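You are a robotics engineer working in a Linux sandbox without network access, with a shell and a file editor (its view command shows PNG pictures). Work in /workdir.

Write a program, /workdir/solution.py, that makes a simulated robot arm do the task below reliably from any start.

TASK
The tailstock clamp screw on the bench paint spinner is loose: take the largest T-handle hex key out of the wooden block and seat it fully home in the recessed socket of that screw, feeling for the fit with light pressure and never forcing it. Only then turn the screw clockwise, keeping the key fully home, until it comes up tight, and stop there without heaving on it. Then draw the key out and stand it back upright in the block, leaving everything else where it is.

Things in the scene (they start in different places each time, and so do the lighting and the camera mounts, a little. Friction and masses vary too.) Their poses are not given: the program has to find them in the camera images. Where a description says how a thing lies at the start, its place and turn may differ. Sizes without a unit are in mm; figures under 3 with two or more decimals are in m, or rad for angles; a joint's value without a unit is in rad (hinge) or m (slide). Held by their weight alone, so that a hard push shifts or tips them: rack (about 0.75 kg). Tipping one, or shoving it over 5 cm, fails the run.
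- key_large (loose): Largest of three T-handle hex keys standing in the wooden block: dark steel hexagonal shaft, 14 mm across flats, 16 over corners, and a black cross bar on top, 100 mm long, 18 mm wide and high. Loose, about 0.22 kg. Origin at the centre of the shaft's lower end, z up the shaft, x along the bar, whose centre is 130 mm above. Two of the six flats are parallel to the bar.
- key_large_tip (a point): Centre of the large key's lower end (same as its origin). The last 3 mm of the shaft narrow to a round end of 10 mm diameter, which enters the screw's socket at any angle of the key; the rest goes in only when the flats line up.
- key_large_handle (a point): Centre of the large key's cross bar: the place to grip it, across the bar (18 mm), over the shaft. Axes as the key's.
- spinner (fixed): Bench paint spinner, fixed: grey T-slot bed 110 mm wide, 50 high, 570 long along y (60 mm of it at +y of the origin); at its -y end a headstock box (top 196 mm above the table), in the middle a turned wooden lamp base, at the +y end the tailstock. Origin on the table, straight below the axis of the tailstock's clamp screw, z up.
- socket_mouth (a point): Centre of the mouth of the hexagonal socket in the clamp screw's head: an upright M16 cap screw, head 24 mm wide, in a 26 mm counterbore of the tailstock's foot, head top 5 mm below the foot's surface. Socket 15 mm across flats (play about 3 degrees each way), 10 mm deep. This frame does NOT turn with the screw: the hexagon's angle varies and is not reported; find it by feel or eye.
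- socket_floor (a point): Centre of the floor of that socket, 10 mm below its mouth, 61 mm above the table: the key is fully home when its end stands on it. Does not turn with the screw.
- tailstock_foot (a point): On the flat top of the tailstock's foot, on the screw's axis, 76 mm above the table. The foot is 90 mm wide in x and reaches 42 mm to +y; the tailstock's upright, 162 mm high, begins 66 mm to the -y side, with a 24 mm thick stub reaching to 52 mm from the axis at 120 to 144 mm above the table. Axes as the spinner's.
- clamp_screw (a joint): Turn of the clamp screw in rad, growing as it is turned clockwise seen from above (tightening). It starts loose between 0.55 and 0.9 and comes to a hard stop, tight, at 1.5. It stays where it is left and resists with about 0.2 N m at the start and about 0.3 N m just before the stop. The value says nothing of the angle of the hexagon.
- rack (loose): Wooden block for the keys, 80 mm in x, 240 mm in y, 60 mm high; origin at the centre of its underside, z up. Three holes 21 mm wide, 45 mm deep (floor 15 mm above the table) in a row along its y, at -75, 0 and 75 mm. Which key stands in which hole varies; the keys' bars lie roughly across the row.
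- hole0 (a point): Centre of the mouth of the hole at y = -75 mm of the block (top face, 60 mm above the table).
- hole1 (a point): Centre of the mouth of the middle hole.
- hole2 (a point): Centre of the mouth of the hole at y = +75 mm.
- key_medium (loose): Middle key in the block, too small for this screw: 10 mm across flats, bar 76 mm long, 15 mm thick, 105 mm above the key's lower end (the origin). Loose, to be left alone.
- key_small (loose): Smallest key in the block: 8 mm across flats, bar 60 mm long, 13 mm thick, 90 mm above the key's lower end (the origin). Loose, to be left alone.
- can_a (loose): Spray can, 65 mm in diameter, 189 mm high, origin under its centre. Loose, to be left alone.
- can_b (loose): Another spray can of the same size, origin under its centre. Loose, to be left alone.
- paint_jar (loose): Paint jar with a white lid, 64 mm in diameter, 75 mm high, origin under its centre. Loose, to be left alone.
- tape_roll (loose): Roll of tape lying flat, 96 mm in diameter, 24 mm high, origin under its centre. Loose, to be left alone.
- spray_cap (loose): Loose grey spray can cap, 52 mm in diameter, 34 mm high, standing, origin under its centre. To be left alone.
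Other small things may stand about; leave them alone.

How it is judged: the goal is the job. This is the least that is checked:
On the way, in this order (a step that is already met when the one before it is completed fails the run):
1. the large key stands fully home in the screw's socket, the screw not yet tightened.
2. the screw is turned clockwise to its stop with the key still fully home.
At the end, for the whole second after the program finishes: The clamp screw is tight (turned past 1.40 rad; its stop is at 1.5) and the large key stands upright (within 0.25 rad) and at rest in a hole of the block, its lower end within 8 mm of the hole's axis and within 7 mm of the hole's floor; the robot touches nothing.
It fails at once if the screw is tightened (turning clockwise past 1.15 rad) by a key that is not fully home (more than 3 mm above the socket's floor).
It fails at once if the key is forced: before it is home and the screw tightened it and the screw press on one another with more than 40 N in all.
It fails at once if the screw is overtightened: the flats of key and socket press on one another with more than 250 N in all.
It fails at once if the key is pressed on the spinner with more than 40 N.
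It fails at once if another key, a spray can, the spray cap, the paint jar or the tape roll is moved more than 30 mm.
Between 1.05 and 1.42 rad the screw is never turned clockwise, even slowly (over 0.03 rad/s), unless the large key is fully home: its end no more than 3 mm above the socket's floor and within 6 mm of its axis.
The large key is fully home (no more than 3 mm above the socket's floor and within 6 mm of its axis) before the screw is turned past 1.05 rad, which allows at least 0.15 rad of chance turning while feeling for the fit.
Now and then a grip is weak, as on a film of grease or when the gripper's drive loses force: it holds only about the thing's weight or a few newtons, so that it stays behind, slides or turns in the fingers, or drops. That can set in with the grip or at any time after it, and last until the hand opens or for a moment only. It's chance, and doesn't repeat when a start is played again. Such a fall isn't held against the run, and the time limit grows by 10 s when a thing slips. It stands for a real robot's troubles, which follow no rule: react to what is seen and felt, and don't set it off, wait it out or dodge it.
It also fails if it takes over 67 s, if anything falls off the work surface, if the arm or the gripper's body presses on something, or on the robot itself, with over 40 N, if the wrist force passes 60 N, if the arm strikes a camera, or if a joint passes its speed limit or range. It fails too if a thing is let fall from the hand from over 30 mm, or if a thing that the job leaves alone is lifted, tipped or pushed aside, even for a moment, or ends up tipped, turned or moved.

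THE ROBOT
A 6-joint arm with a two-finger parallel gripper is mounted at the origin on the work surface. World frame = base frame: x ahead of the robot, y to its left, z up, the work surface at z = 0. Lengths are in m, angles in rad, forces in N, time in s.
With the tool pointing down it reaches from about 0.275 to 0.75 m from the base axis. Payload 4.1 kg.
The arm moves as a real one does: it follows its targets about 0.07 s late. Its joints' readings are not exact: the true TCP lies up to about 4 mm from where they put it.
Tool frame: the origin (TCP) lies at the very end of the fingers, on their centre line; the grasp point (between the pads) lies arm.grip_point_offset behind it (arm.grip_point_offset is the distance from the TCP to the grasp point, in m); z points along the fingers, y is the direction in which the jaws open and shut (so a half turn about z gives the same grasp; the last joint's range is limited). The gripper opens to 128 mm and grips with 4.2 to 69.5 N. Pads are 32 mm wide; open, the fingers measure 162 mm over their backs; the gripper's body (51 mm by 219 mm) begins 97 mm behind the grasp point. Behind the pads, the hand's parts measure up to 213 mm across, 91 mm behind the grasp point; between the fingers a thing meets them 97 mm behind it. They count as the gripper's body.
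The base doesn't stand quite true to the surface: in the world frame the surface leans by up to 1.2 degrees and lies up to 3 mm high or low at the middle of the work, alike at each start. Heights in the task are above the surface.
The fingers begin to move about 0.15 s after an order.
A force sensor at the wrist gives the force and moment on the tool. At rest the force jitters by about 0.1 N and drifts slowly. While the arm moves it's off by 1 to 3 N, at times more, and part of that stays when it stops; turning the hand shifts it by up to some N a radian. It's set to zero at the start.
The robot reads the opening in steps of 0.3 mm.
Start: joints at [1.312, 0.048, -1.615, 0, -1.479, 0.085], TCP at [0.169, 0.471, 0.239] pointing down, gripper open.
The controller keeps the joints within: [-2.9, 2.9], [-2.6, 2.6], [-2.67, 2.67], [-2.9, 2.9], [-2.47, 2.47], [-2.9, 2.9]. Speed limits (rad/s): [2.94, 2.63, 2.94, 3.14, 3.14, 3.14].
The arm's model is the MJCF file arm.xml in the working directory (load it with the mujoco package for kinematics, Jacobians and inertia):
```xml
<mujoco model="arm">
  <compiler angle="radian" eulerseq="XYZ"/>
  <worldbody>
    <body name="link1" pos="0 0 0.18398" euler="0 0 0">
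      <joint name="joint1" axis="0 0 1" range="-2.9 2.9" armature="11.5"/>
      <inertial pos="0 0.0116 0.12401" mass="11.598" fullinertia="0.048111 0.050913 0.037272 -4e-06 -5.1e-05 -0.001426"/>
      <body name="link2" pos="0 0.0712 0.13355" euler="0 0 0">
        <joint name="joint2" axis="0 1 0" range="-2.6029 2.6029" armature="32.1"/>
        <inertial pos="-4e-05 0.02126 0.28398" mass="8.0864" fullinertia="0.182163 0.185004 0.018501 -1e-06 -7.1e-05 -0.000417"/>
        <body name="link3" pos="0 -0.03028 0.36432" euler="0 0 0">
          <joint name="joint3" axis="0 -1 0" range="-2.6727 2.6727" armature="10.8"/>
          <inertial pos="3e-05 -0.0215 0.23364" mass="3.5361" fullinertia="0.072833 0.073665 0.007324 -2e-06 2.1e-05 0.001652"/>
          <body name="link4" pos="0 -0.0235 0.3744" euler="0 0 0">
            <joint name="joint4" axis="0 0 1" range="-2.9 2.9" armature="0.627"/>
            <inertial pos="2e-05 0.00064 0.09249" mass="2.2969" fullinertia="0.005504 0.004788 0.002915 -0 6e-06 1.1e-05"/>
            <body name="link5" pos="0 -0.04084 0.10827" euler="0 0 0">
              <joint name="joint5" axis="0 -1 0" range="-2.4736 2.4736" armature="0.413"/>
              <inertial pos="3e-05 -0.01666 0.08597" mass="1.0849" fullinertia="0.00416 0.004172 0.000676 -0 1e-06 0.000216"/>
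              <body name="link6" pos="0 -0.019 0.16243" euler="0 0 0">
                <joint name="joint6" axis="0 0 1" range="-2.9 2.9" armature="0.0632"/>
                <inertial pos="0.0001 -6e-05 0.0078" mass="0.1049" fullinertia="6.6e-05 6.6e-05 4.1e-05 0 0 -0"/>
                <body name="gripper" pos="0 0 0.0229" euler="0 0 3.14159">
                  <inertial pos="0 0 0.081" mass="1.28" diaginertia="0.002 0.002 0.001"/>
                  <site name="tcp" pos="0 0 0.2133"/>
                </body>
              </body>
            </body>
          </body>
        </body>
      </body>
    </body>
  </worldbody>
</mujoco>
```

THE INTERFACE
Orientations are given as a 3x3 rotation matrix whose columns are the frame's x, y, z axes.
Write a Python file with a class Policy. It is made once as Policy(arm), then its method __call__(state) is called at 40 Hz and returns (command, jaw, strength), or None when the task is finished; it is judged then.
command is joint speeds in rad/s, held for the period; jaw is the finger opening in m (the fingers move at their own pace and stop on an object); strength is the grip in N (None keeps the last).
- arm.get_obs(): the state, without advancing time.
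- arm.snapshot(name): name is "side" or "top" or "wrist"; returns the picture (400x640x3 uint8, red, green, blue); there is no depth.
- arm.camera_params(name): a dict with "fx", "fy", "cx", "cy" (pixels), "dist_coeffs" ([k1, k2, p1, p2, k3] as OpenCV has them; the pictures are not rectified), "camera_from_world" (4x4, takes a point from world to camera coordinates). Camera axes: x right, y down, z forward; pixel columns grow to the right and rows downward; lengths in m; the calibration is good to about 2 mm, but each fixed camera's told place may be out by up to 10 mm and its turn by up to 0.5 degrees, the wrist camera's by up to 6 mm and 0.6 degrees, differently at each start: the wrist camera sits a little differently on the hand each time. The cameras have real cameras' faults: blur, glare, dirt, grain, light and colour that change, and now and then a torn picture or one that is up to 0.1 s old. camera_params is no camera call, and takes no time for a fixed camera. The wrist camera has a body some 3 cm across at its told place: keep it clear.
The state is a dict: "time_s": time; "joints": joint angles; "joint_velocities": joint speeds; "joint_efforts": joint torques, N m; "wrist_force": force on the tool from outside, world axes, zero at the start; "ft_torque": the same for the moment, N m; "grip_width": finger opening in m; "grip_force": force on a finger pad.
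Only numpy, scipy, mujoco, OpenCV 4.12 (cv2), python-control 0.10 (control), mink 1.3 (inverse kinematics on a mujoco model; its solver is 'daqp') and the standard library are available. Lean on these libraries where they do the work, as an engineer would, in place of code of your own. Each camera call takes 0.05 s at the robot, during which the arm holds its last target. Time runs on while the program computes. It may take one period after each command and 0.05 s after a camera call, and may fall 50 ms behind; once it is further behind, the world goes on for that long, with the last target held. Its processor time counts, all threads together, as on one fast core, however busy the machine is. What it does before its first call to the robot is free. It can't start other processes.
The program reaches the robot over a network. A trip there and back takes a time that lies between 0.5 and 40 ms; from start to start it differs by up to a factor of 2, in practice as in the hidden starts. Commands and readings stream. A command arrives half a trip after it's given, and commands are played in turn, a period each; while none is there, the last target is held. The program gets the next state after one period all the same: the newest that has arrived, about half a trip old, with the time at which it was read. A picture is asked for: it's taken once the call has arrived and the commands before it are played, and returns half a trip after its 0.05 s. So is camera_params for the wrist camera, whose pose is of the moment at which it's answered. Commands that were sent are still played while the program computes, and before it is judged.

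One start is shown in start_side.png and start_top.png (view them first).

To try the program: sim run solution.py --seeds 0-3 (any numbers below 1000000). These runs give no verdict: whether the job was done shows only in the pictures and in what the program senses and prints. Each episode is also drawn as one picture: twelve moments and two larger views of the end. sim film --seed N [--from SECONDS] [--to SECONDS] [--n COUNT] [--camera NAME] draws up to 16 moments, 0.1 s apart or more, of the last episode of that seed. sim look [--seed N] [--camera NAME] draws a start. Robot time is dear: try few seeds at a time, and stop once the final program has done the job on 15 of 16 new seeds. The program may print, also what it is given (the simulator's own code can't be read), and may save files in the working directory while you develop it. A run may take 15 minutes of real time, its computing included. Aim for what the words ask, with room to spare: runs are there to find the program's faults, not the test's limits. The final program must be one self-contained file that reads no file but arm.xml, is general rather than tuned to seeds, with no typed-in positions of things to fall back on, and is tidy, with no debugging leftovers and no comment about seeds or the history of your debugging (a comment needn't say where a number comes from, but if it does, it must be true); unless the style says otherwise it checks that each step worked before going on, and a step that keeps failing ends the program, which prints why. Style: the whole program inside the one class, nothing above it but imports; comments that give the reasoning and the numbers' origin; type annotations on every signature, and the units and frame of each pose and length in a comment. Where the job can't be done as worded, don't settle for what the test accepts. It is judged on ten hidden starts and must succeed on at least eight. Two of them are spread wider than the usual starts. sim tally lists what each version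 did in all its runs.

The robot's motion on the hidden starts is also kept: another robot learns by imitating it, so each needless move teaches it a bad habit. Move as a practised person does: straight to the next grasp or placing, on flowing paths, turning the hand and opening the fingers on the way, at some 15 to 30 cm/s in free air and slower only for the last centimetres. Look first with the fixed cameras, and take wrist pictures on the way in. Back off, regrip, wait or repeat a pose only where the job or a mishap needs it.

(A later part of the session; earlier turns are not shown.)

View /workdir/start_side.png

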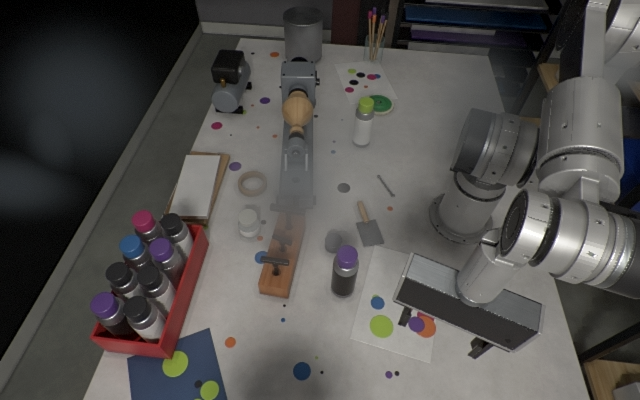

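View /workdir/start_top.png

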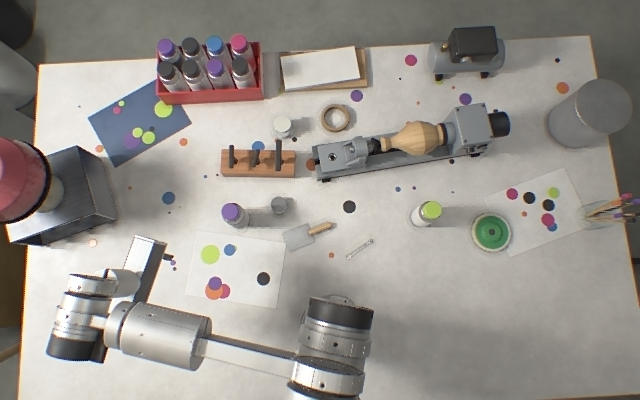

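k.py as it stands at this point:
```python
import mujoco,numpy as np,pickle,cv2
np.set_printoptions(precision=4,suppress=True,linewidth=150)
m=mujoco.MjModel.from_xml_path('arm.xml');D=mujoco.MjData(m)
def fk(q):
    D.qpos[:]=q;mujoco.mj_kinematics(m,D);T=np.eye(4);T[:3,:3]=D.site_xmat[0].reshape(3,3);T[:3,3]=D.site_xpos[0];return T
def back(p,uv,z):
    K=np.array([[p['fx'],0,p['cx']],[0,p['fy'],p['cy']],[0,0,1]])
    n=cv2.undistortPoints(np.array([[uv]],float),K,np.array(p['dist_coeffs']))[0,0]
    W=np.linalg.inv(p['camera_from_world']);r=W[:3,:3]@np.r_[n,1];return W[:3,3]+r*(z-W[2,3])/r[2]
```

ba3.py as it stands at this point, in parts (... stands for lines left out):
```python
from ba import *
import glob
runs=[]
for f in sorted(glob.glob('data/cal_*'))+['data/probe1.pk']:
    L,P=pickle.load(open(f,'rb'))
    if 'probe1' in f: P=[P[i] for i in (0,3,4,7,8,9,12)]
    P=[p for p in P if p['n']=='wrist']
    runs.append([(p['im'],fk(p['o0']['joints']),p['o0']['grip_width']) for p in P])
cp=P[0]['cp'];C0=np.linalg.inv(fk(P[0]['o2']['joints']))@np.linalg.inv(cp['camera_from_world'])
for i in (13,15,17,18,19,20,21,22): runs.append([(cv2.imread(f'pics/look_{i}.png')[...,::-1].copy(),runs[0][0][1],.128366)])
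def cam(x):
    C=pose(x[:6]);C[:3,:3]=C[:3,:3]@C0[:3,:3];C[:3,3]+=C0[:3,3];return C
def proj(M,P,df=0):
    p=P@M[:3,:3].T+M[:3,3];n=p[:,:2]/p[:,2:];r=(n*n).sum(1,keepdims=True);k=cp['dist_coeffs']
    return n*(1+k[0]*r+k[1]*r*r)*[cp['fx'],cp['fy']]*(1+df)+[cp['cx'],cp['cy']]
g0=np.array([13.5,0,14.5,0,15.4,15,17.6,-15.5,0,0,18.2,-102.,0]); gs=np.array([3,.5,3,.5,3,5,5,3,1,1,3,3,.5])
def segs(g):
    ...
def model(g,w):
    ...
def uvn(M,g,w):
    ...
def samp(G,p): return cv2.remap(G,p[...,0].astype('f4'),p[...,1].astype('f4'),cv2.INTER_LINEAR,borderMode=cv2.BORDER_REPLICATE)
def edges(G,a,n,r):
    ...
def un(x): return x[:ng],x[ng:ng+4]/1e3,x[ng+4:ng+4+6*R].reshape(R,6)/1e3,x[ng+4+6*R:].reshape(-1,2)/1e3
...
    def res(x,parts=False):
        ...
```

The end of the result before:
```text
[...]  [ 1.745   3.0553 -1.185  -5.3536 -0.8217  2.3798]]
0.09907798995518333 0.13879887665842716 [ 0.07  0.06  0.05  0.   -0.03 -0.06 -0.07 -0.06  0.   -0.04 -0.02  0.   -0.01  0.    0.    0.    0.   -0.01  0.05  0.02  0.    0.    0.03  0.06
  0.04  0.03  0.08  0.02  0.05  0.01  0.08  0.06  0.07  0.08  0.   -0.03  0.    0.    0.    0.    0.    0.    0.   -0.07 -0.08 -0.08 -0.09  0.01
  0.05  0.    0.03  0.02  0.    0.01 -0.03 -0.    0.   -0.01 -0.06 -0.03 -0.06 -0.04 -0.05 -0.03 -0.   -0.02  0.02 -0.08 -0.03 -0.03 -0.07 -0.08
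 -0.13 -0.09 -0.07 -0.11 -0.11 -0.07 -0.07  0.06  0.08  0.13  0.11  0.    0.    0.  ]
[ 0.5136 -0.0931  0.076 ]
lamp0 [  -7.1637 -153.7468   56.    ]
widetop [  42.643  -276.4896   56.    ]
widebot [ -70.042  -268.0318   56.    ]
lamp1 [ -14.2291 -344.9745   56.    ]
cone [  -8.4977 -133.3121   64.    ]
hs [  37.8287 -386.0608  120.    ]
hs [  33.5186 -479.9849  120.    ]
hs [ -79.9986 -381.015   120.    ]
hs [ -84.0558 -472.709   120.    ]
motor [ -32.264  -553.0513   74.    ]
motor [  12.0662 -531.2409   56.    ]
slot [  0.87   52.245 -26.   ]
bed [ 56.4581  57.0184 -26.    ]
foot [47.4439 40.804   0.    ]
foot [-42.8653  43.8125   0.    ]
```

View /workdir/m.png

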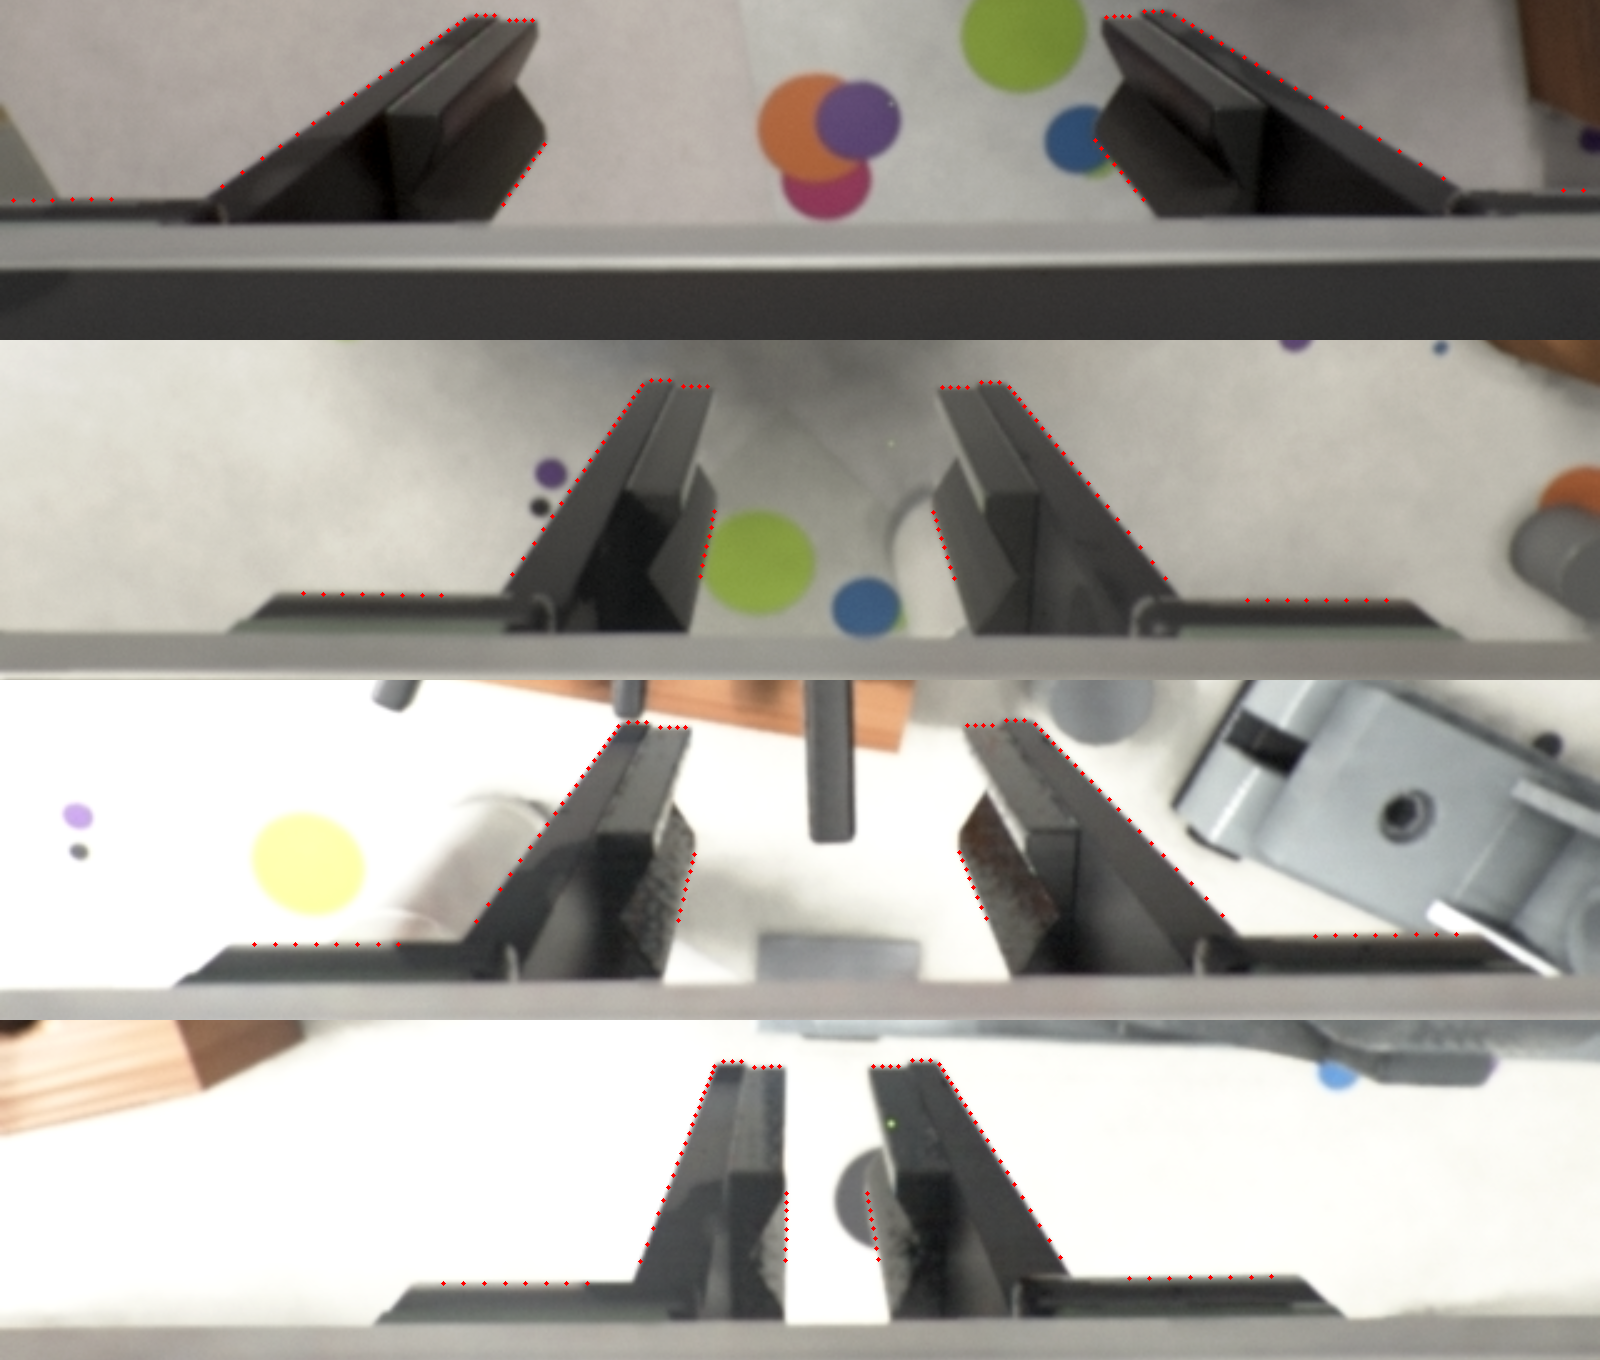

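```bash
cd /workdir; cat > p_head.py <<'E'
from __future__ import annotations

from collections import deque
from collections.abc import Generator, Sequence
from itertools import permutations, product
from types import SimpleNamespace

import cv2
import mink
import mujoco
import numpy as np
from scipy.optimize import least_squares
from scipy.spatial.transform import Rotation


class Policy:
    """Tightens the tailstock's clamp screw with the large T-handle key and puts the key back.

    Units are m, rad, s, N and N m unless a comment says mm or px. Frames:
      bench  the world frame levelled onto the work surface, which is its z = 0;
      tool   origin at the TCP, z along the fingers, y across the jaws;
      key    origin at the key's tip, z up the shaft, x along the bar.
    A "pose" is the vector (x, y, z, yaw, pitch, roll), in the bench frame unless said otherwise;
    a "frame" is the same thing as a 4x4 matrix. The arm is always steered by the pose of the key,
    and while the hand is empty by the pose that a key would have in it.
    A "view" is a picture with its calibration (see _view). The steps of the job are generators
    that yield once per control period.
    """

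    class Failed(Exception):
        """A step keeps failing; the message says why."""

    class Slipped(Exception):
        """The key is no longer held as it was."""

    DT = 0.025  # s, the control period

    # The surface in the world frame, alike at each start, surveyed with the wrist camera:
    # height at the base (m), and slopes along x and y.
    SURFACE = (0.0065, -0.0064, 0.0129)

    # Heights above the bench (m), from the task's description.
    HOLE_FLOOR, RACK_TOP = 0.015, 0.060
    SOCKET_FLOOR, SOCKET_MOUTH, FOOT_TOP = 0.061, 0.071, 0.076
    HOLES = (-0.075, 0.0, 0.075)  # m along the block's y
    # Large, medium and small key (m): bar length, bar thickness, bar height, shaft across flats.
    KEYS = ((0.100, 0.018, 0.130, 0.014), (0.076, 0.015, 0.105, 0.010), (0.060, 0.013, 0.090, 0.008))

    # Outline of a finger as the wrist camera sees it, fitted in the same survey: the two ends of
    # each edge (mm: tool x, distance out from the pad's face, tool z) and its number of samples.
    FINGER_EDGES = (
        ((13.5, 1.5, 0.1), (13.5, 7.0, 0.1), 4),  # end of the pad
        ((14.9, 10.0, -0.7), (14.9, 14.0, -0.7), 3),  # end of the finger
        ((15.0, 15.5, -4.0), (14.9, 17.7, -88.0), 20),  # back of the finger
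        ((-15.6, 0.1, -33.0), (-15.6, 0.2, -3.0), 8),  # far edge of the pad
        ((20.1, 21.0, -102.3), (20.1, 37.0, -102.3), 8),  # the slide that carries the finger
    )

    GRIP_DEPTH = 0.017  # m, bar's centre behind the TCP: its whole 18 mm side lies on the pads
    JAW_OPEN = 0.042  # m: 12 mm clear of the bar, and clear of the next key, 75 mm away
    GRIP = 35.0  # N: pads 32 mm wide then pass on about 1 N m, three times the screw's drag

    def __init__(self, arm: object) -> None:
        cv2.setNumThreads(1)  # the time of all threads counts
        self.arm = arm
        model = mujoco.MjModel.from_xml_path("arm.xml")
        self.commanded = mink.Configuration(model)  # the joint targets sent so far
        self.sensed = mink.Configuration(model)
        self.task = mink.FrameTask("tcp", "site", position_cost=1.0, orientation_cost=0.5)
        # 2 rad/s is three quarters of the lowest joint speed limit.
        self.limits = [mink.ConfigurationLimit(model, min_distance_from_limits=0.03),
                       mink.VelocityLimit(model, {f"joint{i}": 2.0 for i in range(1, 7)})]
        height, slope_x, slope_y = self.SURFACE
        self.bench = self._frame([0, 0, height, 0, -slope_x, slope_y])  # bench in the world

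        # Shapes are lists of convex parts: their corners (m, the thing's own frame).
        self.key_shapes = [self._key_shape(*size) for size in self.KEYS]
        self.rack_shape = [self._box((-0.04, 0.04), (-0.12, 0.12), (0, self.RACK_TOP))]
        self.socket_shape = [self._ring(0.015 / np.sqrt(3), 6, [self.SOCKET_MOUTH]),
                             self._ring(0.013, 24, [self.FOOT_TOP])]

        # Frames of the key in the tool: as planned, and as last measured.
        self.planned_hold = self._frame([0, 0, self.KEYS[0][2] - self.GRIP_DEPTH, 0, 0, np.pi])
        self.hold = self.planned_hold
        self.holding = False
        self.cameras: dict[str, dict] = {}
        self.told_mount = self.mount = np.eye(4)  # wrist camera in the tool: as told, as measured
        self.rack = np.zeros(6)  # pose of the block
        self.hole = 0  # which of its holes the large key came from
        self.socket = np.zeros(6)  # pose on the bench below the socket, x towards a corner of it

        self.pose = np.zeros(6)  # commanded pose of the key
        self.strokes: list[SimpleNamespace] = []  # movements under way, see _stroke
        self.jaw = self.JAW_OPEN
        self.state: dict = {}
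        self.wrenches: deque[np.ndarray] = deque(maxlen=6)  # latest force and moment, world axes
        self.tare = np.zeros(6)
        self.job = self._job()

    def __call__(self, state: dict) -> tuple[np.ndarray, float, float] | None:
        self.state = state
        self.wrenches.append(np.r_[state["wrist_force"], state["ft_torque"]])
        try:
            next(self.job)
        except StopIteration:
            return None
        except self.Failed as reason:
            print(f"Stopped: {reason}")
            return None
        tool = self.bench @ self._frame(self.pose) @ np.linalg.inv(self.hold)  # in the world
        self.task.set_target(mink.SE3.from_matrix(tool))
        speeds = mink.solve_ik(self.commanded, [self.task], self.DT, "daqp", 1e-7, limits=self.limits)
        self.commanded.integrate_inplace(speeds, self.DT)
        return speeds, self.jaw, self.GRIP

E
cat > p_geo.py <<'E'
    # ------------------------------------------------------------------ geometry

    @staticmethod
    def _frame(pose: Sequence[float]) -> np.ndarray:
        """4x4 frame of a pose (m, rad), in the pose's own parent frame."""
        frame = np.eye(4)
        frame[:3, :3] = Rotation.from_euler("ZYX", pose[3:]).as_matrix()
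        frame[:3, 3] = pose[:3]
        return frame

    @staticmethod
    def _pose(frame: np.ndarray, near: float) -> np.ndarray:
        """Pose (m, rad) of a frame, in the same parent frame, its yaw within pi of `near`."""
        pose = np.r_[frame[:3, 3], Rotation.from_matrix(frame[:3, :3]).as_euler("ZYX")]
        pose[3] = Policy._nearest(pose[3], near, 2 * np.pi)
        return pose

    @staticmethod
    def _nearest(angle: float, near: float, period: float) -> float:
        """The angle (rad) closest to `near` that differs from `angle` by whole periods."""
        return angle + period * round((near - angle) / period)

    @staticmethod
    def _apply(frame: np.ndarray, points: np.ndarray) -> np.ndarray:
        """Points (m) given in a frame, expressed in that frame's parent."""
        return points @ frame[:3, :3].T + frame[:3, 3]

    @staticmethod
    def _at(pose: np.ndarray, height: float) -> np.ndarray:
        """The pose stood upright, at a height (m) above the bench."""
        return np.r_[pose[:2], height, pose[3], 0, 0]

    @staticmethod
    def _box(*spans: tuple[float, float]) -> np.ndarray:
        """Corners of a box, from its spans in x, y and z (m, own frame)."""
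        return np.array(list(product(*spans)), float)

    @staticmethod
    def _ring(radius: float, corners: int, heights: Sequence[float]) -> np.ndarray:
        """Corners of regular polygons about z at some heights, one corner on x (m, own frame)."""
        angles = np.arange(corners) * 2 * np.pi / corners
        return np.array([[radius * np.cos(a), radius * np.sin(a), z] for z in heights for a in angles])

    def _key_shape(self, length: float, thick: float, height: float, flats: float) -> list[np.ndarray]:
        """Bar and shaft (m, key frame). The bar's rounded edges are taken as 2 mm chamfers."""
        half = np.array([length, thick, thick]) / 2
        bar = np.vstack([self._box(*zip(-h, h)) for h in half - 0.002 * (1 - np.eye(3))])
        # The lowest 45 mm of the shaft are left out: they are hidden when it stands in the block.
        return [bar + [0, 0, height], self._ring(flats / np.sqrt(3), 6, [0.045, height - thick / 2])]

    def _hole_pose(self, rack: np.ndarray, hole: int) -> np.ndarray:
        """Pose of a key standing in the middle of a hole of the block, its bar across the row."""
        floor = self._apply(self._frame(rack), np.array([0, self.HOLES[hole], self.HOLE_FLOOR]))
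        return np.r_[floor, rack[3:]]

    def _tool(self, joints: np.ndarray) -> np.ndarray:
        """Frame of the tool on the bench (m) at some joint angles (rad)."""
        self.sensed.update(joints)
        return np.linalg.solve(self.bench, self.sensed.get_transform_frame_to_world("tcp", "site").as_matrix())

E
cat > p_img.py <<'E'
    # ------------------------------------------------------------------ pictures and outlines

    def _look(self, name: str) -> SimpleNamespace:
        """Takes a picture with the named camera."""
        picture = self.arm.snapshot(name)
        return self._view(name, picture, self.arm.get_obs())

    def _view(self, name: str, picture: np.ndarray, state: dict) -> SimpleNamespace:
        """A picture with the frames (m, on the bench) of its `camera` and of the `tool`.

        Things are darker than their surroundings in one of two channels. Keys, fingers and socket
        are so in `light`, the red, in which wood is bright. Wood is so in `cool`, blue against red
        as a share of the brightness, which shadows hardly change.
        """
        told = self.cameras[name]
        red, green, blue = cv2.split(cv2.GaussianBlur(picture.astype(np.float32), (0, 0), 0.8))
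        tool = self._tool(state["joints"])
        camera = tool @ self.mount if name == "wrist" else np.linalg.inv(told["camera_from_world"] @ self.bench)
        view = SimpleNamespace(name=name, told=told, camera=camera, tool=tool, opening=state["grip_width"],
                               light=red, green=green, blue=blue, cool=200 * (blue - red) / (blue + red + 20),
                               clear=np.ones(red.shape, np.uint8))
        if name == "wrist":
            # The gripper's body and slides, then the fingers, with a margin (m, tool frame).
            self._hide(view, [self._box((-0.03, 0.022), (-0.11, 0.11), (-0.13, -0.102))], tool)
            self._hide(view, [self._box((-0.017, 0.017), side * (view.opening / 2 + np.array([-0.001, 0.019])),
                                        (-0.102, 0.001)) for side in (1, -1)], tool)
        return view

    def _hide(self, view: SimpleNamespace, shape: list[np.ndarray], frame: np.ndarray) -> None:
        """Marks the pixels behind a shape (at a frame on the bench, m) as unusable."""
        for part in shape:
            hull = cv2.convexHull(self._project(view, self._apply(frame, part)).round().astype(np.int32))
            cv2.fillConvexPoly(view.clear, hull, 0)
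            cv2.polylines(view.clear, [hull], True, 0, 4)  # blur spreads an edge by about 2 px

    @staticmethod
    def _project(view: SimpleNamespace, points: np.ndarray) -> np.ndarray:
        """Pixels of points (m, bench frame), given in an array of any shape."""
        told = view.told
        local = (points - view.camera[:3, 3]) @ view.camera[:3, :3]
        ray = local[..., :2] / np.maximum(local[..., 2:], 0.01)
        # Radial distortion only, held constant beyond the picture's corners, where the polynomial
        # folds back. The tangential terms come to under half a pixel.
        r2 = np.minimum(ray[..., :1] ** 2 + ray[..., 1:] ** 2, 1.2)
        k1, k2, _, _, k3 = told["dist_coeffs"]
        return ray * (1 + r2 * (k1 + r2 * (k2 + r2 * k3))) * [told["fx"], told["fy"]] + [told["cx"], told["cy"]]

    @staticmethod
    def _sample(image: np.ndarray, pixels: np.ndarray) -> np.ndarray:
        """Values of an image at pixels (an array of any shape); zero outside it."""
        grid = pixels.reshape(-1, pixels.shape[-2], 2).astype(np.float32)
        return cv2.remap(image, grid, None, cv2.INTER_LINEAR).reshape(pixels.shape[:-1])

    def _outline(self, view: SimpleNamespace, shape: list[np.ndarray], frame: np.ndarray,
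                 count: int = 48) -> tuple[np.ndarray, np.ndarray]:
        """Points round the outline of a shape (m, its own frame) and their outward normals (px).

        The shape is at `frame` on the bench. A key's bar hides its shaft.
        """
        points, normals, front = [], [], None
        for part in shape:
            pixels = self._project(view, self._apply(frame, part)).astype(np.float32)
            order = cv2.convexHull(pixels, returnPoints=False).ravel()
            following = np.roll(order, -1)
            sides = pixels[following] - pixels[order]
            lengths = np.hypot(*sides.T) + 1e-9
            along = np.interp((np.arange(count) + 0.5) / count * lengths.sum(),
                              np.r_[0, lengths.cumsum()], np.arange(len(order) + 1))
            side, share = along.astype(int), along[:, None] % 1
            seen = np.ones(count, bool)
            if front is None:
                front = pixels[order]
            else:
                seen[:] = [cv2.pointPolygonTest(front, tuple(p), True) < -2
                           for p in pixels[order[side]] + share * sides[side]]
            points.append((part[order[side]] * (1 - share) + part[following[side]] * share)[seen])
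            normals.append((sides[side, ::-1] * [1, -1] / lengths[side, None])[seen])
        return np.vstack(points), np.vstack(normals)

    def _contrast(self, view: SimpleNamespace, channel: str, pixels: np.ndarray,
                  normals: np.ndarray) -> np.ndarray:
        """Scores outlines (px) by how much lighter it is a normal's length outside than inside.

        The square root favours an outline that shows all round over one with a few hard edges.
        """
        image = getattr(view, channel)
        step = self._sample(image, pixels + normals) - self._sample(image, pixels - normals)
        return (np.sign(step) * np.sqrt(abs(step)) * self._sample(view.clear, pixels)).mean(-1)

    def _scan(self, view: SimpleNamespace, channel: str, shape: list[np.ndarray], pose: np.ndarray,
              reach: float, step: float, turns: Sequence[float]) -> tuple[float, np.ndarray]:
        """Best outline score and pose on a grid (m, bench x and y) and some turns (rad) from a pose."""
        line = np.arange(-round(reach / step), round(reach / step) + 1) * step
        shifts = np.stack(np.meshgrid(line, line, [0.0]), -1).reshape(-1, 3)
        middle = self._apply(self._frame(pose), shape[0].mean(0))
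        moves = self._project(view, middle + shifts) - self._project(view, middle)
        # Looking as far to each side as the grid is coarse leaves no gaps between its poses.
        gap = max(1.3, 0.8 * step * view.told["fx"] / np.linalg.norm(middle - view.camera[:3, 3]))
        best = (-np.inf, pose)
        for turn in turns:
            turned = pose + [0, 0, 0, turn, 0, 0]
            frame = self._frame(turned)
            points, normals = self._outline(view, shape, frame)
            pixels = self._project(view, self._apply(frame, points)) + moves[:, None]
            scores = self._contrast(view, channel, pixels, gap * normals)
            if scores.max() > best[0]:
                best = (float(scores.max()), turned + np.r_[shifts[scores.argmax()], 0, 0, 0])
        return best

    def _edges(self, view: SimpleNamespace, channel: str, pixels: np.ndarray, normals: np.ndarray,
               reach: float) -> tuple[np.ndarray, np.ndarray]:
        """The sharpest dark-to-light step within `reach` (px) along each normal, and its weight."""
        along = np.arange(-reach - 1, reach + 1.1, 0.5)
        values = self._sample(getattr(view, channel), pixels[:, None] + along[:, None] * normals[:, None])
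        slopes = values[:, 2:] - values[:, :-2]
        peak = slopes[:, 1:-1].argmax(1) + 1
        before, top, after = (slopes[np.arange(len(peak)), peak + i] for i in (-1, 0, 1))
        vertex = np.clip(0.5 * (after - before) / np.maximum(2 * top - before - after, 1e-6), -1, 1)
        inside = ((pixels > reach + 2) & (pixels < np.array(view.clear.shape[::-1]) - reach - 3)).all(1)
        # A slope of 1 grey level per px is grain; one of 6 is an edge.
        weights = np.clip((top - 1) / 5, 0, 1) * inside * (top >= np.maximum(before, after))
        return pixels + (along[peak + 1] + 0.5 * vertex)[:, None] * normals, weights

    def _fit(self, views: Sequence[SimpleNamespace], channel: str, shape: list[np.ndarray],
             pose: np.ndarray, spread: Sequence[float], pivot: float = 0.0,
             reaches: Sequence[float] = (4, 2)) -> tuple[np.ndarray, float]:
        """Fits a shape's outline to the edges in some views, starting from a pose.

        `spread` is how far each of the six values may plausibly be off (m, rad; 0 holds it), in
        the shape's own axes and about a point `pivot` (m) up its z. Returns the pose and the
        share of the visible outline that lies within a pixel of an edge.
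        """
        lift = self._frame([0, 0, pivot, 0, 0, 0])
        start, lower = self._frame(pose) @ lift, np.linalg.inv(lift)
        basis = np.diag(spread)[np.flatnonzero(spread)]
        change = np.zeros(len(basis))  # in spreads

        def frame(x: np.ndarray) -> np.ndarray:
            return start @ self._frame(x @ basis) @ lower

        def misses(x: np.ndarray) -> np.ndarray:
            placed = frame(x)
            return np.concatenate([((self._project(v, self._apply(placed, p)) - e) * n).sum(1)
                                   for v, p, n, e in matches])

        for reach in reaches:
            matches, weights, visible = [], np.zeros(0), 0
            for view in views:
                points, normals = self._outline(view, shape, frame(change), 72)
                pixels = self._project(view, self._apply(frame(change), points))
                edges, weight = self._edges(view, channel, pixels, normals, reach)
                clear = self._sample(view.clear, pixels)
                matches.append((view, points, normals, edges))
                weights = np.r_[weights, weight * clear]
                visible += int(clear.sum())
            change = self._solve(lambda x: misses(x) * weights, change)
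        good = (abs(misses(change)) < 1) & (weights > 0.3)
        return self._pose(frame(change), pose[3]), good.sum() / max(visible, 15)

    @staticmethod
    def _solve(misses: Callable[[np.ndarray], np.ndarray], start: np.ndarray) -> np.ndarray:
        """Minimises misses (px) over unknowns given in spreads, discounting stray edges.

        Edges are good to about 0.5 px: beyond that a miss grows only as a Cauchy loss lets it.
        """
        def residuals(x: np.ndarray) -> np.ndarray:
            miss = misses(x) / 0.5
            return np.concatenate([np.sign(miss) * np.sqrt(np.log1p(miss ** 2)), x])

        return least_squares(residuals, start, max_nfev=12, ftol=1e-3).x

    # ------------------------------------------------------------------ finding things

    def _calibrate(self, views: Sequence[SimpleNamespace]) -> float:
        """Measures how the wrist camera sits on the hand, from the outline of the fingers.

        Its told place may be 6 mm out, and the socket catches the key only within 2.5 mm.
        Returns the share of the outline that was found.
        """
        spread = np.array([0.003] * 3 + [0.005] * 3)  # m, rad: half the stated worst case

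        def mount(x: np.ndarray) -> np.ndarray:
            return self.told_mount @ self._frame(x * spread)

        def pixels(x: np.ndarray, points: np.ndarray) -> np.ndarray:
            return self._project(SimpleNamespace(told=views[0].told, camera=mount(x)), points)

        edge = np.vstack([np.linspace(*e) for e in self.FINGER_EDGES]) / 1000
        along = np.vstack([np.tile(np.subtract(b, a), (n, 1)) for a, b, n in self.FINGER_EDGES]) / 1e5
        points = np.array([np.vstack([(edge + [0, v.opening / 2, 0]) * [1, side, 1] for side in (1, -1)])
                           for v in views])  # m, tool frame
        change = self._pose(np.linalg.solve(self.told_mount, self.mount), 0) / spread
        tangents = pixels(change, points + np.vstack([along, along * [-1, 1, -1]])) - pixels(change, points)
        normals = tangents[..., ::-1] * [1, -1] / np.linalg.norm(tangents, axis=-1, keepdims=True)
        if len(views) == 1:  # the first time, search the whole range in steps of 1.2 mm
            grid = np.array(list(product(np.linspace(-2.8, 2.8, 15), repeat=3)))
            moved = points[0] - ((grid * spread[:3]) @ self.told_mount[:3, :3].T)[:, None]
            scores = self._contrast(views[0], "green", pixels(np.zeros(6), moved), 2 * normals[0])
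            change = np.r_[grid[scores.argmax()], 0, 0, 0]
        for reach in (4, 2):
            edges, weights = map(np.array, zip(*(self._edges(v, "green", p, n, reach)
                                                 for v, p, n in zip(views, pixels(change, points), normals))))
            change = self._solve(lambda x: (((pixels(x, points) - edges) * normals).sum(-1) * weights).ravel(), change)
        self.mount = mount(change)
        for view in views:
            view.camera = view.tool @ self.mount
        return float(np.mean((abs(((pixels(change, points) - edges) * normals).sum(-1)) < 1) & (weights > 0.3)))

    def _match(self, view: SimpleNamespace, images: Sequence[np.ndarray], pattern: np.ndarray,
               poses: np.ndarray) -> tuple[float, np.ndarray]:
        """Best correlation, and pose, of a pattern near some trial (x, y, yaw) on the bench.

        Each row of the pattern is a point (m, own frame) and the value expected in each image.
        """
        expected = pattern[:, 3:] - pattern[:, 3:].mean(0)
        expected /= np.linalg.norm(expected, axis=0)

        def correlate(trials: np.ndarray) -> np.ndarray:
            turns = Rotation.from_rotvec(trials * [0, 0, 1]).as_matrix()
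            pixels = self._project(view, pattern[:, :3] @ turns.transpose(0, 2, 1) + (trials * [1, 1, 0])[:, None])
            total = 0
            for image, wanted in zip(images, expected.T):
                values = self._sample(image, pixels)
                total += values @ wanted / (np.sqrt(len(wanted)) * (values.std(1) + 0.02))
            return total / len(images)

        around = np.array(list(product((-1, 0, 1), repeat=3)))
        for keep, size in ((16, 0.014), (8, 0.008), (4, 0.005), (4, 0.003), (2, 0.0015)):
            best = poses[np.argsort(-correlate(poses))[:keep]]
            poses = (best[:, None] + around * [size, size, 4 * size]).reshape(-1, 3)
        scores = correlate(poses)
        x, y, yaw = poses[scores.argmax()]
        return float(scores.max()), np.array([x, y, 0, yaw, 0, 0])

    def _find_fixtures(self, view: SimpleNamespace) -> tuple[float, np.ndarray, np.ndarray]:
        """The lower of two correlations, and the poses of block and spinner, in a fixed view.

        Both show wood (the spinner its lamp base), so they are sought at the wooden patches.
        """
        # Map of the bench within the arm's reach: 10 mm cells, 90 mm up, between the two woods.
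        cells = np.stack(np.meshgrid(np.arange(0.2, 0.8, 0.01), np.arange(-0.75, 0.75, 0.01), [0.09]), -1)[:, :, 0]
        pixels = self._project(view, cells)
        # Most of that is bare bench, which gives the white balance.
        red, green, blue = (c / np.median(self._sample(c, pixels)) for c in (view.light, view.green, view.blue))
        grey = np.minimum((red + green + blue) / 3, 1)
        # Wood has more red than green and more green than blue; red and yellow paint have only one.
        wood = np.clip(8 * np.minimum(red - green, 1.5 * (green - blue)) / (red + 0.1), 0, 1)
        patches = cv2.GaussianBlur(self._sample(wood, pixels), (0, 0), 3.5)
        peaks = patches == cv2.dilate(patches, np.ones((7, 7)))
        centres = cells[peaks][np.argsort(-patches[peaks])[:6], :2]

        def rows(xs: Sequence[float], ys: Sequence[float], z: float, *values: float) -> list[list[float]]:
            return [[x / 1000, y / 1000, z / 1000, *values] for x in xs for y in ys]

        def trials(offsets: Sequence[float], yaws: np.ndarray) -> np.ndarray:
            return np.array([[x - d * np.sin(a), y + d * np.cos(a), a] for x, y in centres for d in offsets for a in yaws])

        # Points (mm, own frame) and how wooden they look.
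        rack = np.array(rows((-35, -20, 20, 35), range(-114, 115, 19), 60, 1)
                        + rows((-62, -51, 51, 62), range(-114, 115, 19), 35, 0)
                        + rows(range(-36, 37, 12), (-143, -131, 131, 143), 35, 0))
        # Points (mm, own frame), how wooden and how light they look. The sizes that the task does
        # not give were measured in the top camera's picture.
        spinner = np.array(rows((-8, 8), range(-330, -159, 17), 132, 1, 0.7)  # lamp base
                           + rows((-40, -25, 25, 40), (-290, -270, -250), 132, 1, 0.7)
                           + rows((-40, 40), (-160, -175), 110, 0, 0.4)  # beside its neck
                           + rows((-36, -22, 22, 36), (-20, 0, 20, 36, 52), 76, 0, 0.5)  # foot
                           + rows((-5, 0, 5), (-4, 4), 74, 0, 0.1)  # socket
                           + rows((-3, 3), (50, 55), 50, 0, 0.1)  # T-slot
                           + rows((-10, 0, 10), (-133, -141), 132, 0, 0.1)  # tailstock's cone
                           + rows((-40, 0, 40), (-400, -430, -460), 196, 0, 0.5)  # headstock
                           + rows((-25, 0, 25), (-515, -540), 150, 0, 0.1)  # motor
                           + rows((-85, 85), range(-340, 61, 40), 25, 0, 0.9)  # bench around it
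                           + rows((-72, 72), (-40, -15, 10), 25, 0, 0.9)
                           + rows(range(-45, 46, 15), (72,), 25, 0, 0.9))
        rack_score, rack_pose = self._match(view, [wood], rack, trials((-0.05, 0, 0.05), np.arange(-1.5, 1.6, 0.15)))
        spinner_score, spinner_pose = self._match(view, [wood, grey], spinner,
                                                  trials((0.255, 0.285), np.arange(-np.pi, np.pi, 0.07)))
        return min(rack_score, spinner_score), rack_pose, spinner_pose

    def _find_rack(self, view: SimpleNamespace, rack: np.ndarray) -> tuple[np.ndarray, float]:
        """Pose of the block in a view, and the share of its outline found, from a rough pose."""
        # Two cameras may disagree by 40 mm: each is out by up to 10 mm and 0.5 degrees.
        _, rack = self._scan(view, "cool", self.rack_shape, rack, 0.040, 0.005, (-0.05, 0, 0.05))
        return self._fit([view], "cool", self.rack_shape, rack, (0.005, 0.005, 0, 0.04, 0, 0))

    def _find_large_key(self, views: Sequence[SimpleNamespace]) -> np.ndarray:
        """Settles the block's pose and the hole with the large key in it; returns the key's pose.

        Every key is tried in every hole, and the arrangement that fits best as a whole is taken.
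        """
        racks = [self._find_rack(view, self.rack)[0] for view in views]
        scores, yaws = np.zeros((2, len(views), 3, 3))
        for v, key, hole in product(range(len(views)), range(3), range(3)):
            scores[v, key, hole], pose = self._scan(views[v], "light", self.key_shapes[key][:1],
                                                    self._hole_pose(racks[v], hole), 0.0075, 0.0025,
                                                    np.linspace(-0.75, 0.75, 13))
            yaws[v, key, hole] = pose[3]
        self.hole = max(permutations(range(3)), key=lambda holes: scores[:, range(3), holes].sum())[0]
        self.debug = scores, racks
        self.rack = np.mean(racks, 0)
        key = self._hole_pose(self.rack, self.hole)
        key[3] = yaws[scores[:, 0, self.hole].argmax(), 0, self.hole]
        return key

    def _find_socket(self, view: SimpleNamespace, reach: float) -> tuple[np.ndarray, float]:
        """Pose of the socket within `reach` (m) of where it is thought to be, and the share of its
        outline (the hexagon and the counterbore's rim) found in a wrist view."""
        _, pose = self._scan(view, "light", self.socket_shape, self.socket, reach, 0.002, (0,))
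        _, pose = self._scan(view, "light", self.socket_shape, pose, 0.0015, 0.0005, np.radians(range(-30, 30, 6)))
        return self._fit([view], "light", self.socket_shape, pose, (0.001, 0.001, 0, 0.15, 0, 0), reaches=(1.5, 1.5))
E
sed -i 's/import Generator, Sequence/import Callable, Generator, Sequence/' p_head.py
printf '    def _job(self):\n        yield\n' > p_job.py; cat p_head.py p_job.py p_geo.py p_img.py > solution.py
cat > t1.py <<'E'
from k import *
import glob,time
from solution import Policy
def draw(S,im,v,shape,pose,f,c=(255,0,0)):
    F=S._frame(pose);p,n=S._outline(v,shape,F)
    for q in S._project(v,S._apply(F,p)): cv2.circle(im,tuple(((q+.5)*f).astype(int).tolist()),1,c,-1)
if __name__=='__main__':
  D_=[pickle.load(open(f,'rb')) for f in sorted(glob.glob('data/start*'))]
  for f in sorted(glob.glob('data/cal*')):
    L,P=pickle.load(open(f,'rb'));d={p['n']:(p['im'],p['cp']) for p in P[:3]};d['s']=P[0]['o'];D_.append(d)
  for f in ['start_top.png']+[f'pics/look_{i}.png' for i in (4,8,9,10,11,12)]:
    d=dict(D_[0]);d['top']=(cv2.imread(f)[...,::-1].copy(),d['top'][1]);d['only']=1;D_.append(d)
  V=[]
  for d in D_:
    S=Policy(None);S.cameras={n:d[n][1] for n in('top','side','wrist')}
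    S.told_mount=S.mount=np.linalg.inv(d['wrist'][1]['camera_from_world']@S.bench@S._tool(d['s']['joints']))
    t=time.process_time();v={n:S._view(n,d[n][0],d['s']) for n in S.cameras};t1=time.process_time()
    q=S._calibrate([v['wrist']]);t2=time.process_time()
    sc,S.rack,S.socket=S._find_fixtures(v['top']);t3=time.process_time()
    key=S._find_large_key([v['top']]+([] if 'only' in d else [v['side']]));t4=time.process_time()
    from itertools import permutations
    print(round(q,2),(S.mount-S.told_mount)[:3,3]*1e3,round(sc,2),S.hole,key[:4],S.socket[:4],np.diff([t,t1,t2,t3,t4]))
    for s in S.debug[0]: print('   ',sorted([(round(float(s[range(3),h].sum()),1),h[0]) for h in permutations(range(3))])[::-1][:3])
    if 'only' not in d: print(np.array(S.debug[1]),S._find_fixtures(v['side']))
    im=cv2.resize(d['top'][0],None,fx=2.5,fy=2.5);draw(S,im,v['top'],S.rack_shape,S.debug[1][0],2.5);draw(S,im,v['top'],S.key_shapes[0][:1],key,2.5,(0,255,0));draw(S,im,v['top'],S.socket_shape[1:],S.socket,2.5);V.append(im[270:600,400:1050])
  cv2.imwrite('m.png',np.vstack([np.hstack((V+V)[i:i+3]) for i in range(0,12,3)])[...,::-1])
E
OMP_NUM_THREADS=1 python t1.py
```

View /workdir/m.png

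```text
0.23 [ 6.3961  1.9872 -4.4265] 0.7 0 [0.4735 0.1854 0.015  0.4497] [ 0.5121 -0.0895  0.     -0.0336] [0.0095 0.0437 0.0317 0.0609]
    [(16.6, 0), (14.7, 0), (14.1, 2)]
    [(18.4, 0), (16.2, 0), (13.3, 1)]
[[0.464  0.2574 0.     0.2057 0.     0.    ]
 [0.4529 0.2604 0.     0.1997 0.     0.    ]] (0.7606584219697785, array([0.4525, 0.2669, 0.    , 0.232 , 0.    , 0.    ]), array([ 0.5066, -0.0935,  0.    , -0.0396,  0.    ,  0.    ]))
0.07 [-4.0659  6.4432  0.2202] 0.81 1 [ 0.3811  0.3706  0.015  -0.3503] [0.5324 0.0182 0.     0.2904] [0.0079 0.025  0.0259 0.0632]
    [(19.2, 1), (17.7, 1), (16.3, 0)]
    [(23.9, 1), (20.8, 1), (16.7, 2)]
[[ 0.3759  0.3812  0.     -0.0976  0.      0.    ]
 [ 0.3863  0.3601  0.     -0.1003  0.      0.    ]] (0.6548558513287518, array([ 0.386 ,  0.3621,  0.    , -0.096 ,  0.    ,  0.    ]), array([ 0.5096, -0.0433,  0.    ,  0.4144,  0.    ,  0.    ]))
0.45 [-0.6845 -5.1956 -8.8424] 0.88 0 [0.5218 0.303  0.015  0.3328] [ 0.5091 -0.1575  0.     -0.0216] [0.0057 0.0338 0.0268 0.0608]
    [(17.3, 0), (15.5, 0), (14.7, 2)]
    [(14.7, 0), (13.0, 0), (11.2, 2)]
[[ 0.5217  0.3776  0.     -0.0422  0.      0.    ]
 [ 0.5295  0.3782  0.     -0.0587  0.      0.    ]] (0.7177869613083137, array([ 0.523,  0.38 ,  0.   , -0.064,  0.   ,  0.   ]), array([ 0.4702, -0.1803,  0.    ,  0.1544,  0.    ,  0.    ]))
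0.56 [ 2.7809 -0.5811  1.2195] 0.88 1 [0.6264 0.2539 0.015  0.3264] [ 0.5217 -0.0929  0.     -0.0096] [0.006  0.0404 0.0283 0.0599]
    [(20.9, 1), (19.1, 1), (18.0, 2)]
    [(19.0, 1), (16.4, 1), (13.1, 2)]
[[ 0.6263  0.2512  0.     -0.0486  0.      0.    ]
 [ 0.6265  0.2566  0.     -0.0365  0.      0.    ]] (0.8002809738490714, array([ 0.621,  0.262,  0.   , -0.068,  0.   ,  0.   ]), array([ 0.5236, -0.0935,  0.    , -0.0216,  0.    ,  0.    ]))
0.23 [ 6.3961  1.9872 -4.4265] 0.83 0 [ 0.527   0.1352  0.015  -0.059 ] [ 0.5377 -0.0288  0.      0.1504] [0.0049 0.0274 0.0263 0.0309]
    [(21.6, 0), (21.3, 0), (20.4, 1)]
0.23 [ 6.3961  1.9872 -4.4265] 0.84 0 [ 0.454   0.255   0.015  -0.1994] [ 0.4994 -0.2186  0.      0.1104] [0.0057 0.0468 0.0308 0.0316]
    [(13.2, 0), (12.7, 2), (12.5, 0)]
0.23 [ 6.3961  1.9872 -4.4265] 0.83 1 [ 0.5495  0.3826  0.015  -0.1848] [ 0.6439 -0.0781  0.      0.0464] [0.0055 0.0363 0.0282 0.0334]
    [(19.0, 1), (17.4, 1), (15.5, 2)]
0.23 [ 6.3961  1.9872 -4.4265] 0.87 0 [ 0.5293  0.284   0.015  -0.5793] [ 0.4437 -0.0709  0.      0.0584] [0.0056 0.0335 0.0288 0.0329]
    [(20.1, 0), (19.1, 0), (17.8, 1)]
0.23 [ 6.3961  1.9872 -4.4265] 0.89 2 [0.5278 0.2667 0.015  0.1158] [ 0.5795 -0.1415  0.     -0.0736] [0.0049 0.036  0.0312 0.0335]
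    [(17.4, 2), (15.6, 2), (14.2, 0)]
0.23 [ 6.3961  1.9872 -4.4265] 0.88 0 [ 0.5324  0.2424  0.015  -0.3606] [ 0.5179 -0.1581  0.      0.1724] [0.0052 0.041  0.0328 0.0345]
    [(11.5, 0), (11.1, 2), (11.1, 0)]
0.23 [ 6.3961  1.9872 -4.4265] 0.82 0 [ 0.5425  0.2291  0.015  -0.2722] [ 0.4692 -0.1093  0.      0.2324] [0.0069 0.0407 0.0296 0.0333]
    [(21.1, 0), (18.3, 0), (18.2, 2)]
```

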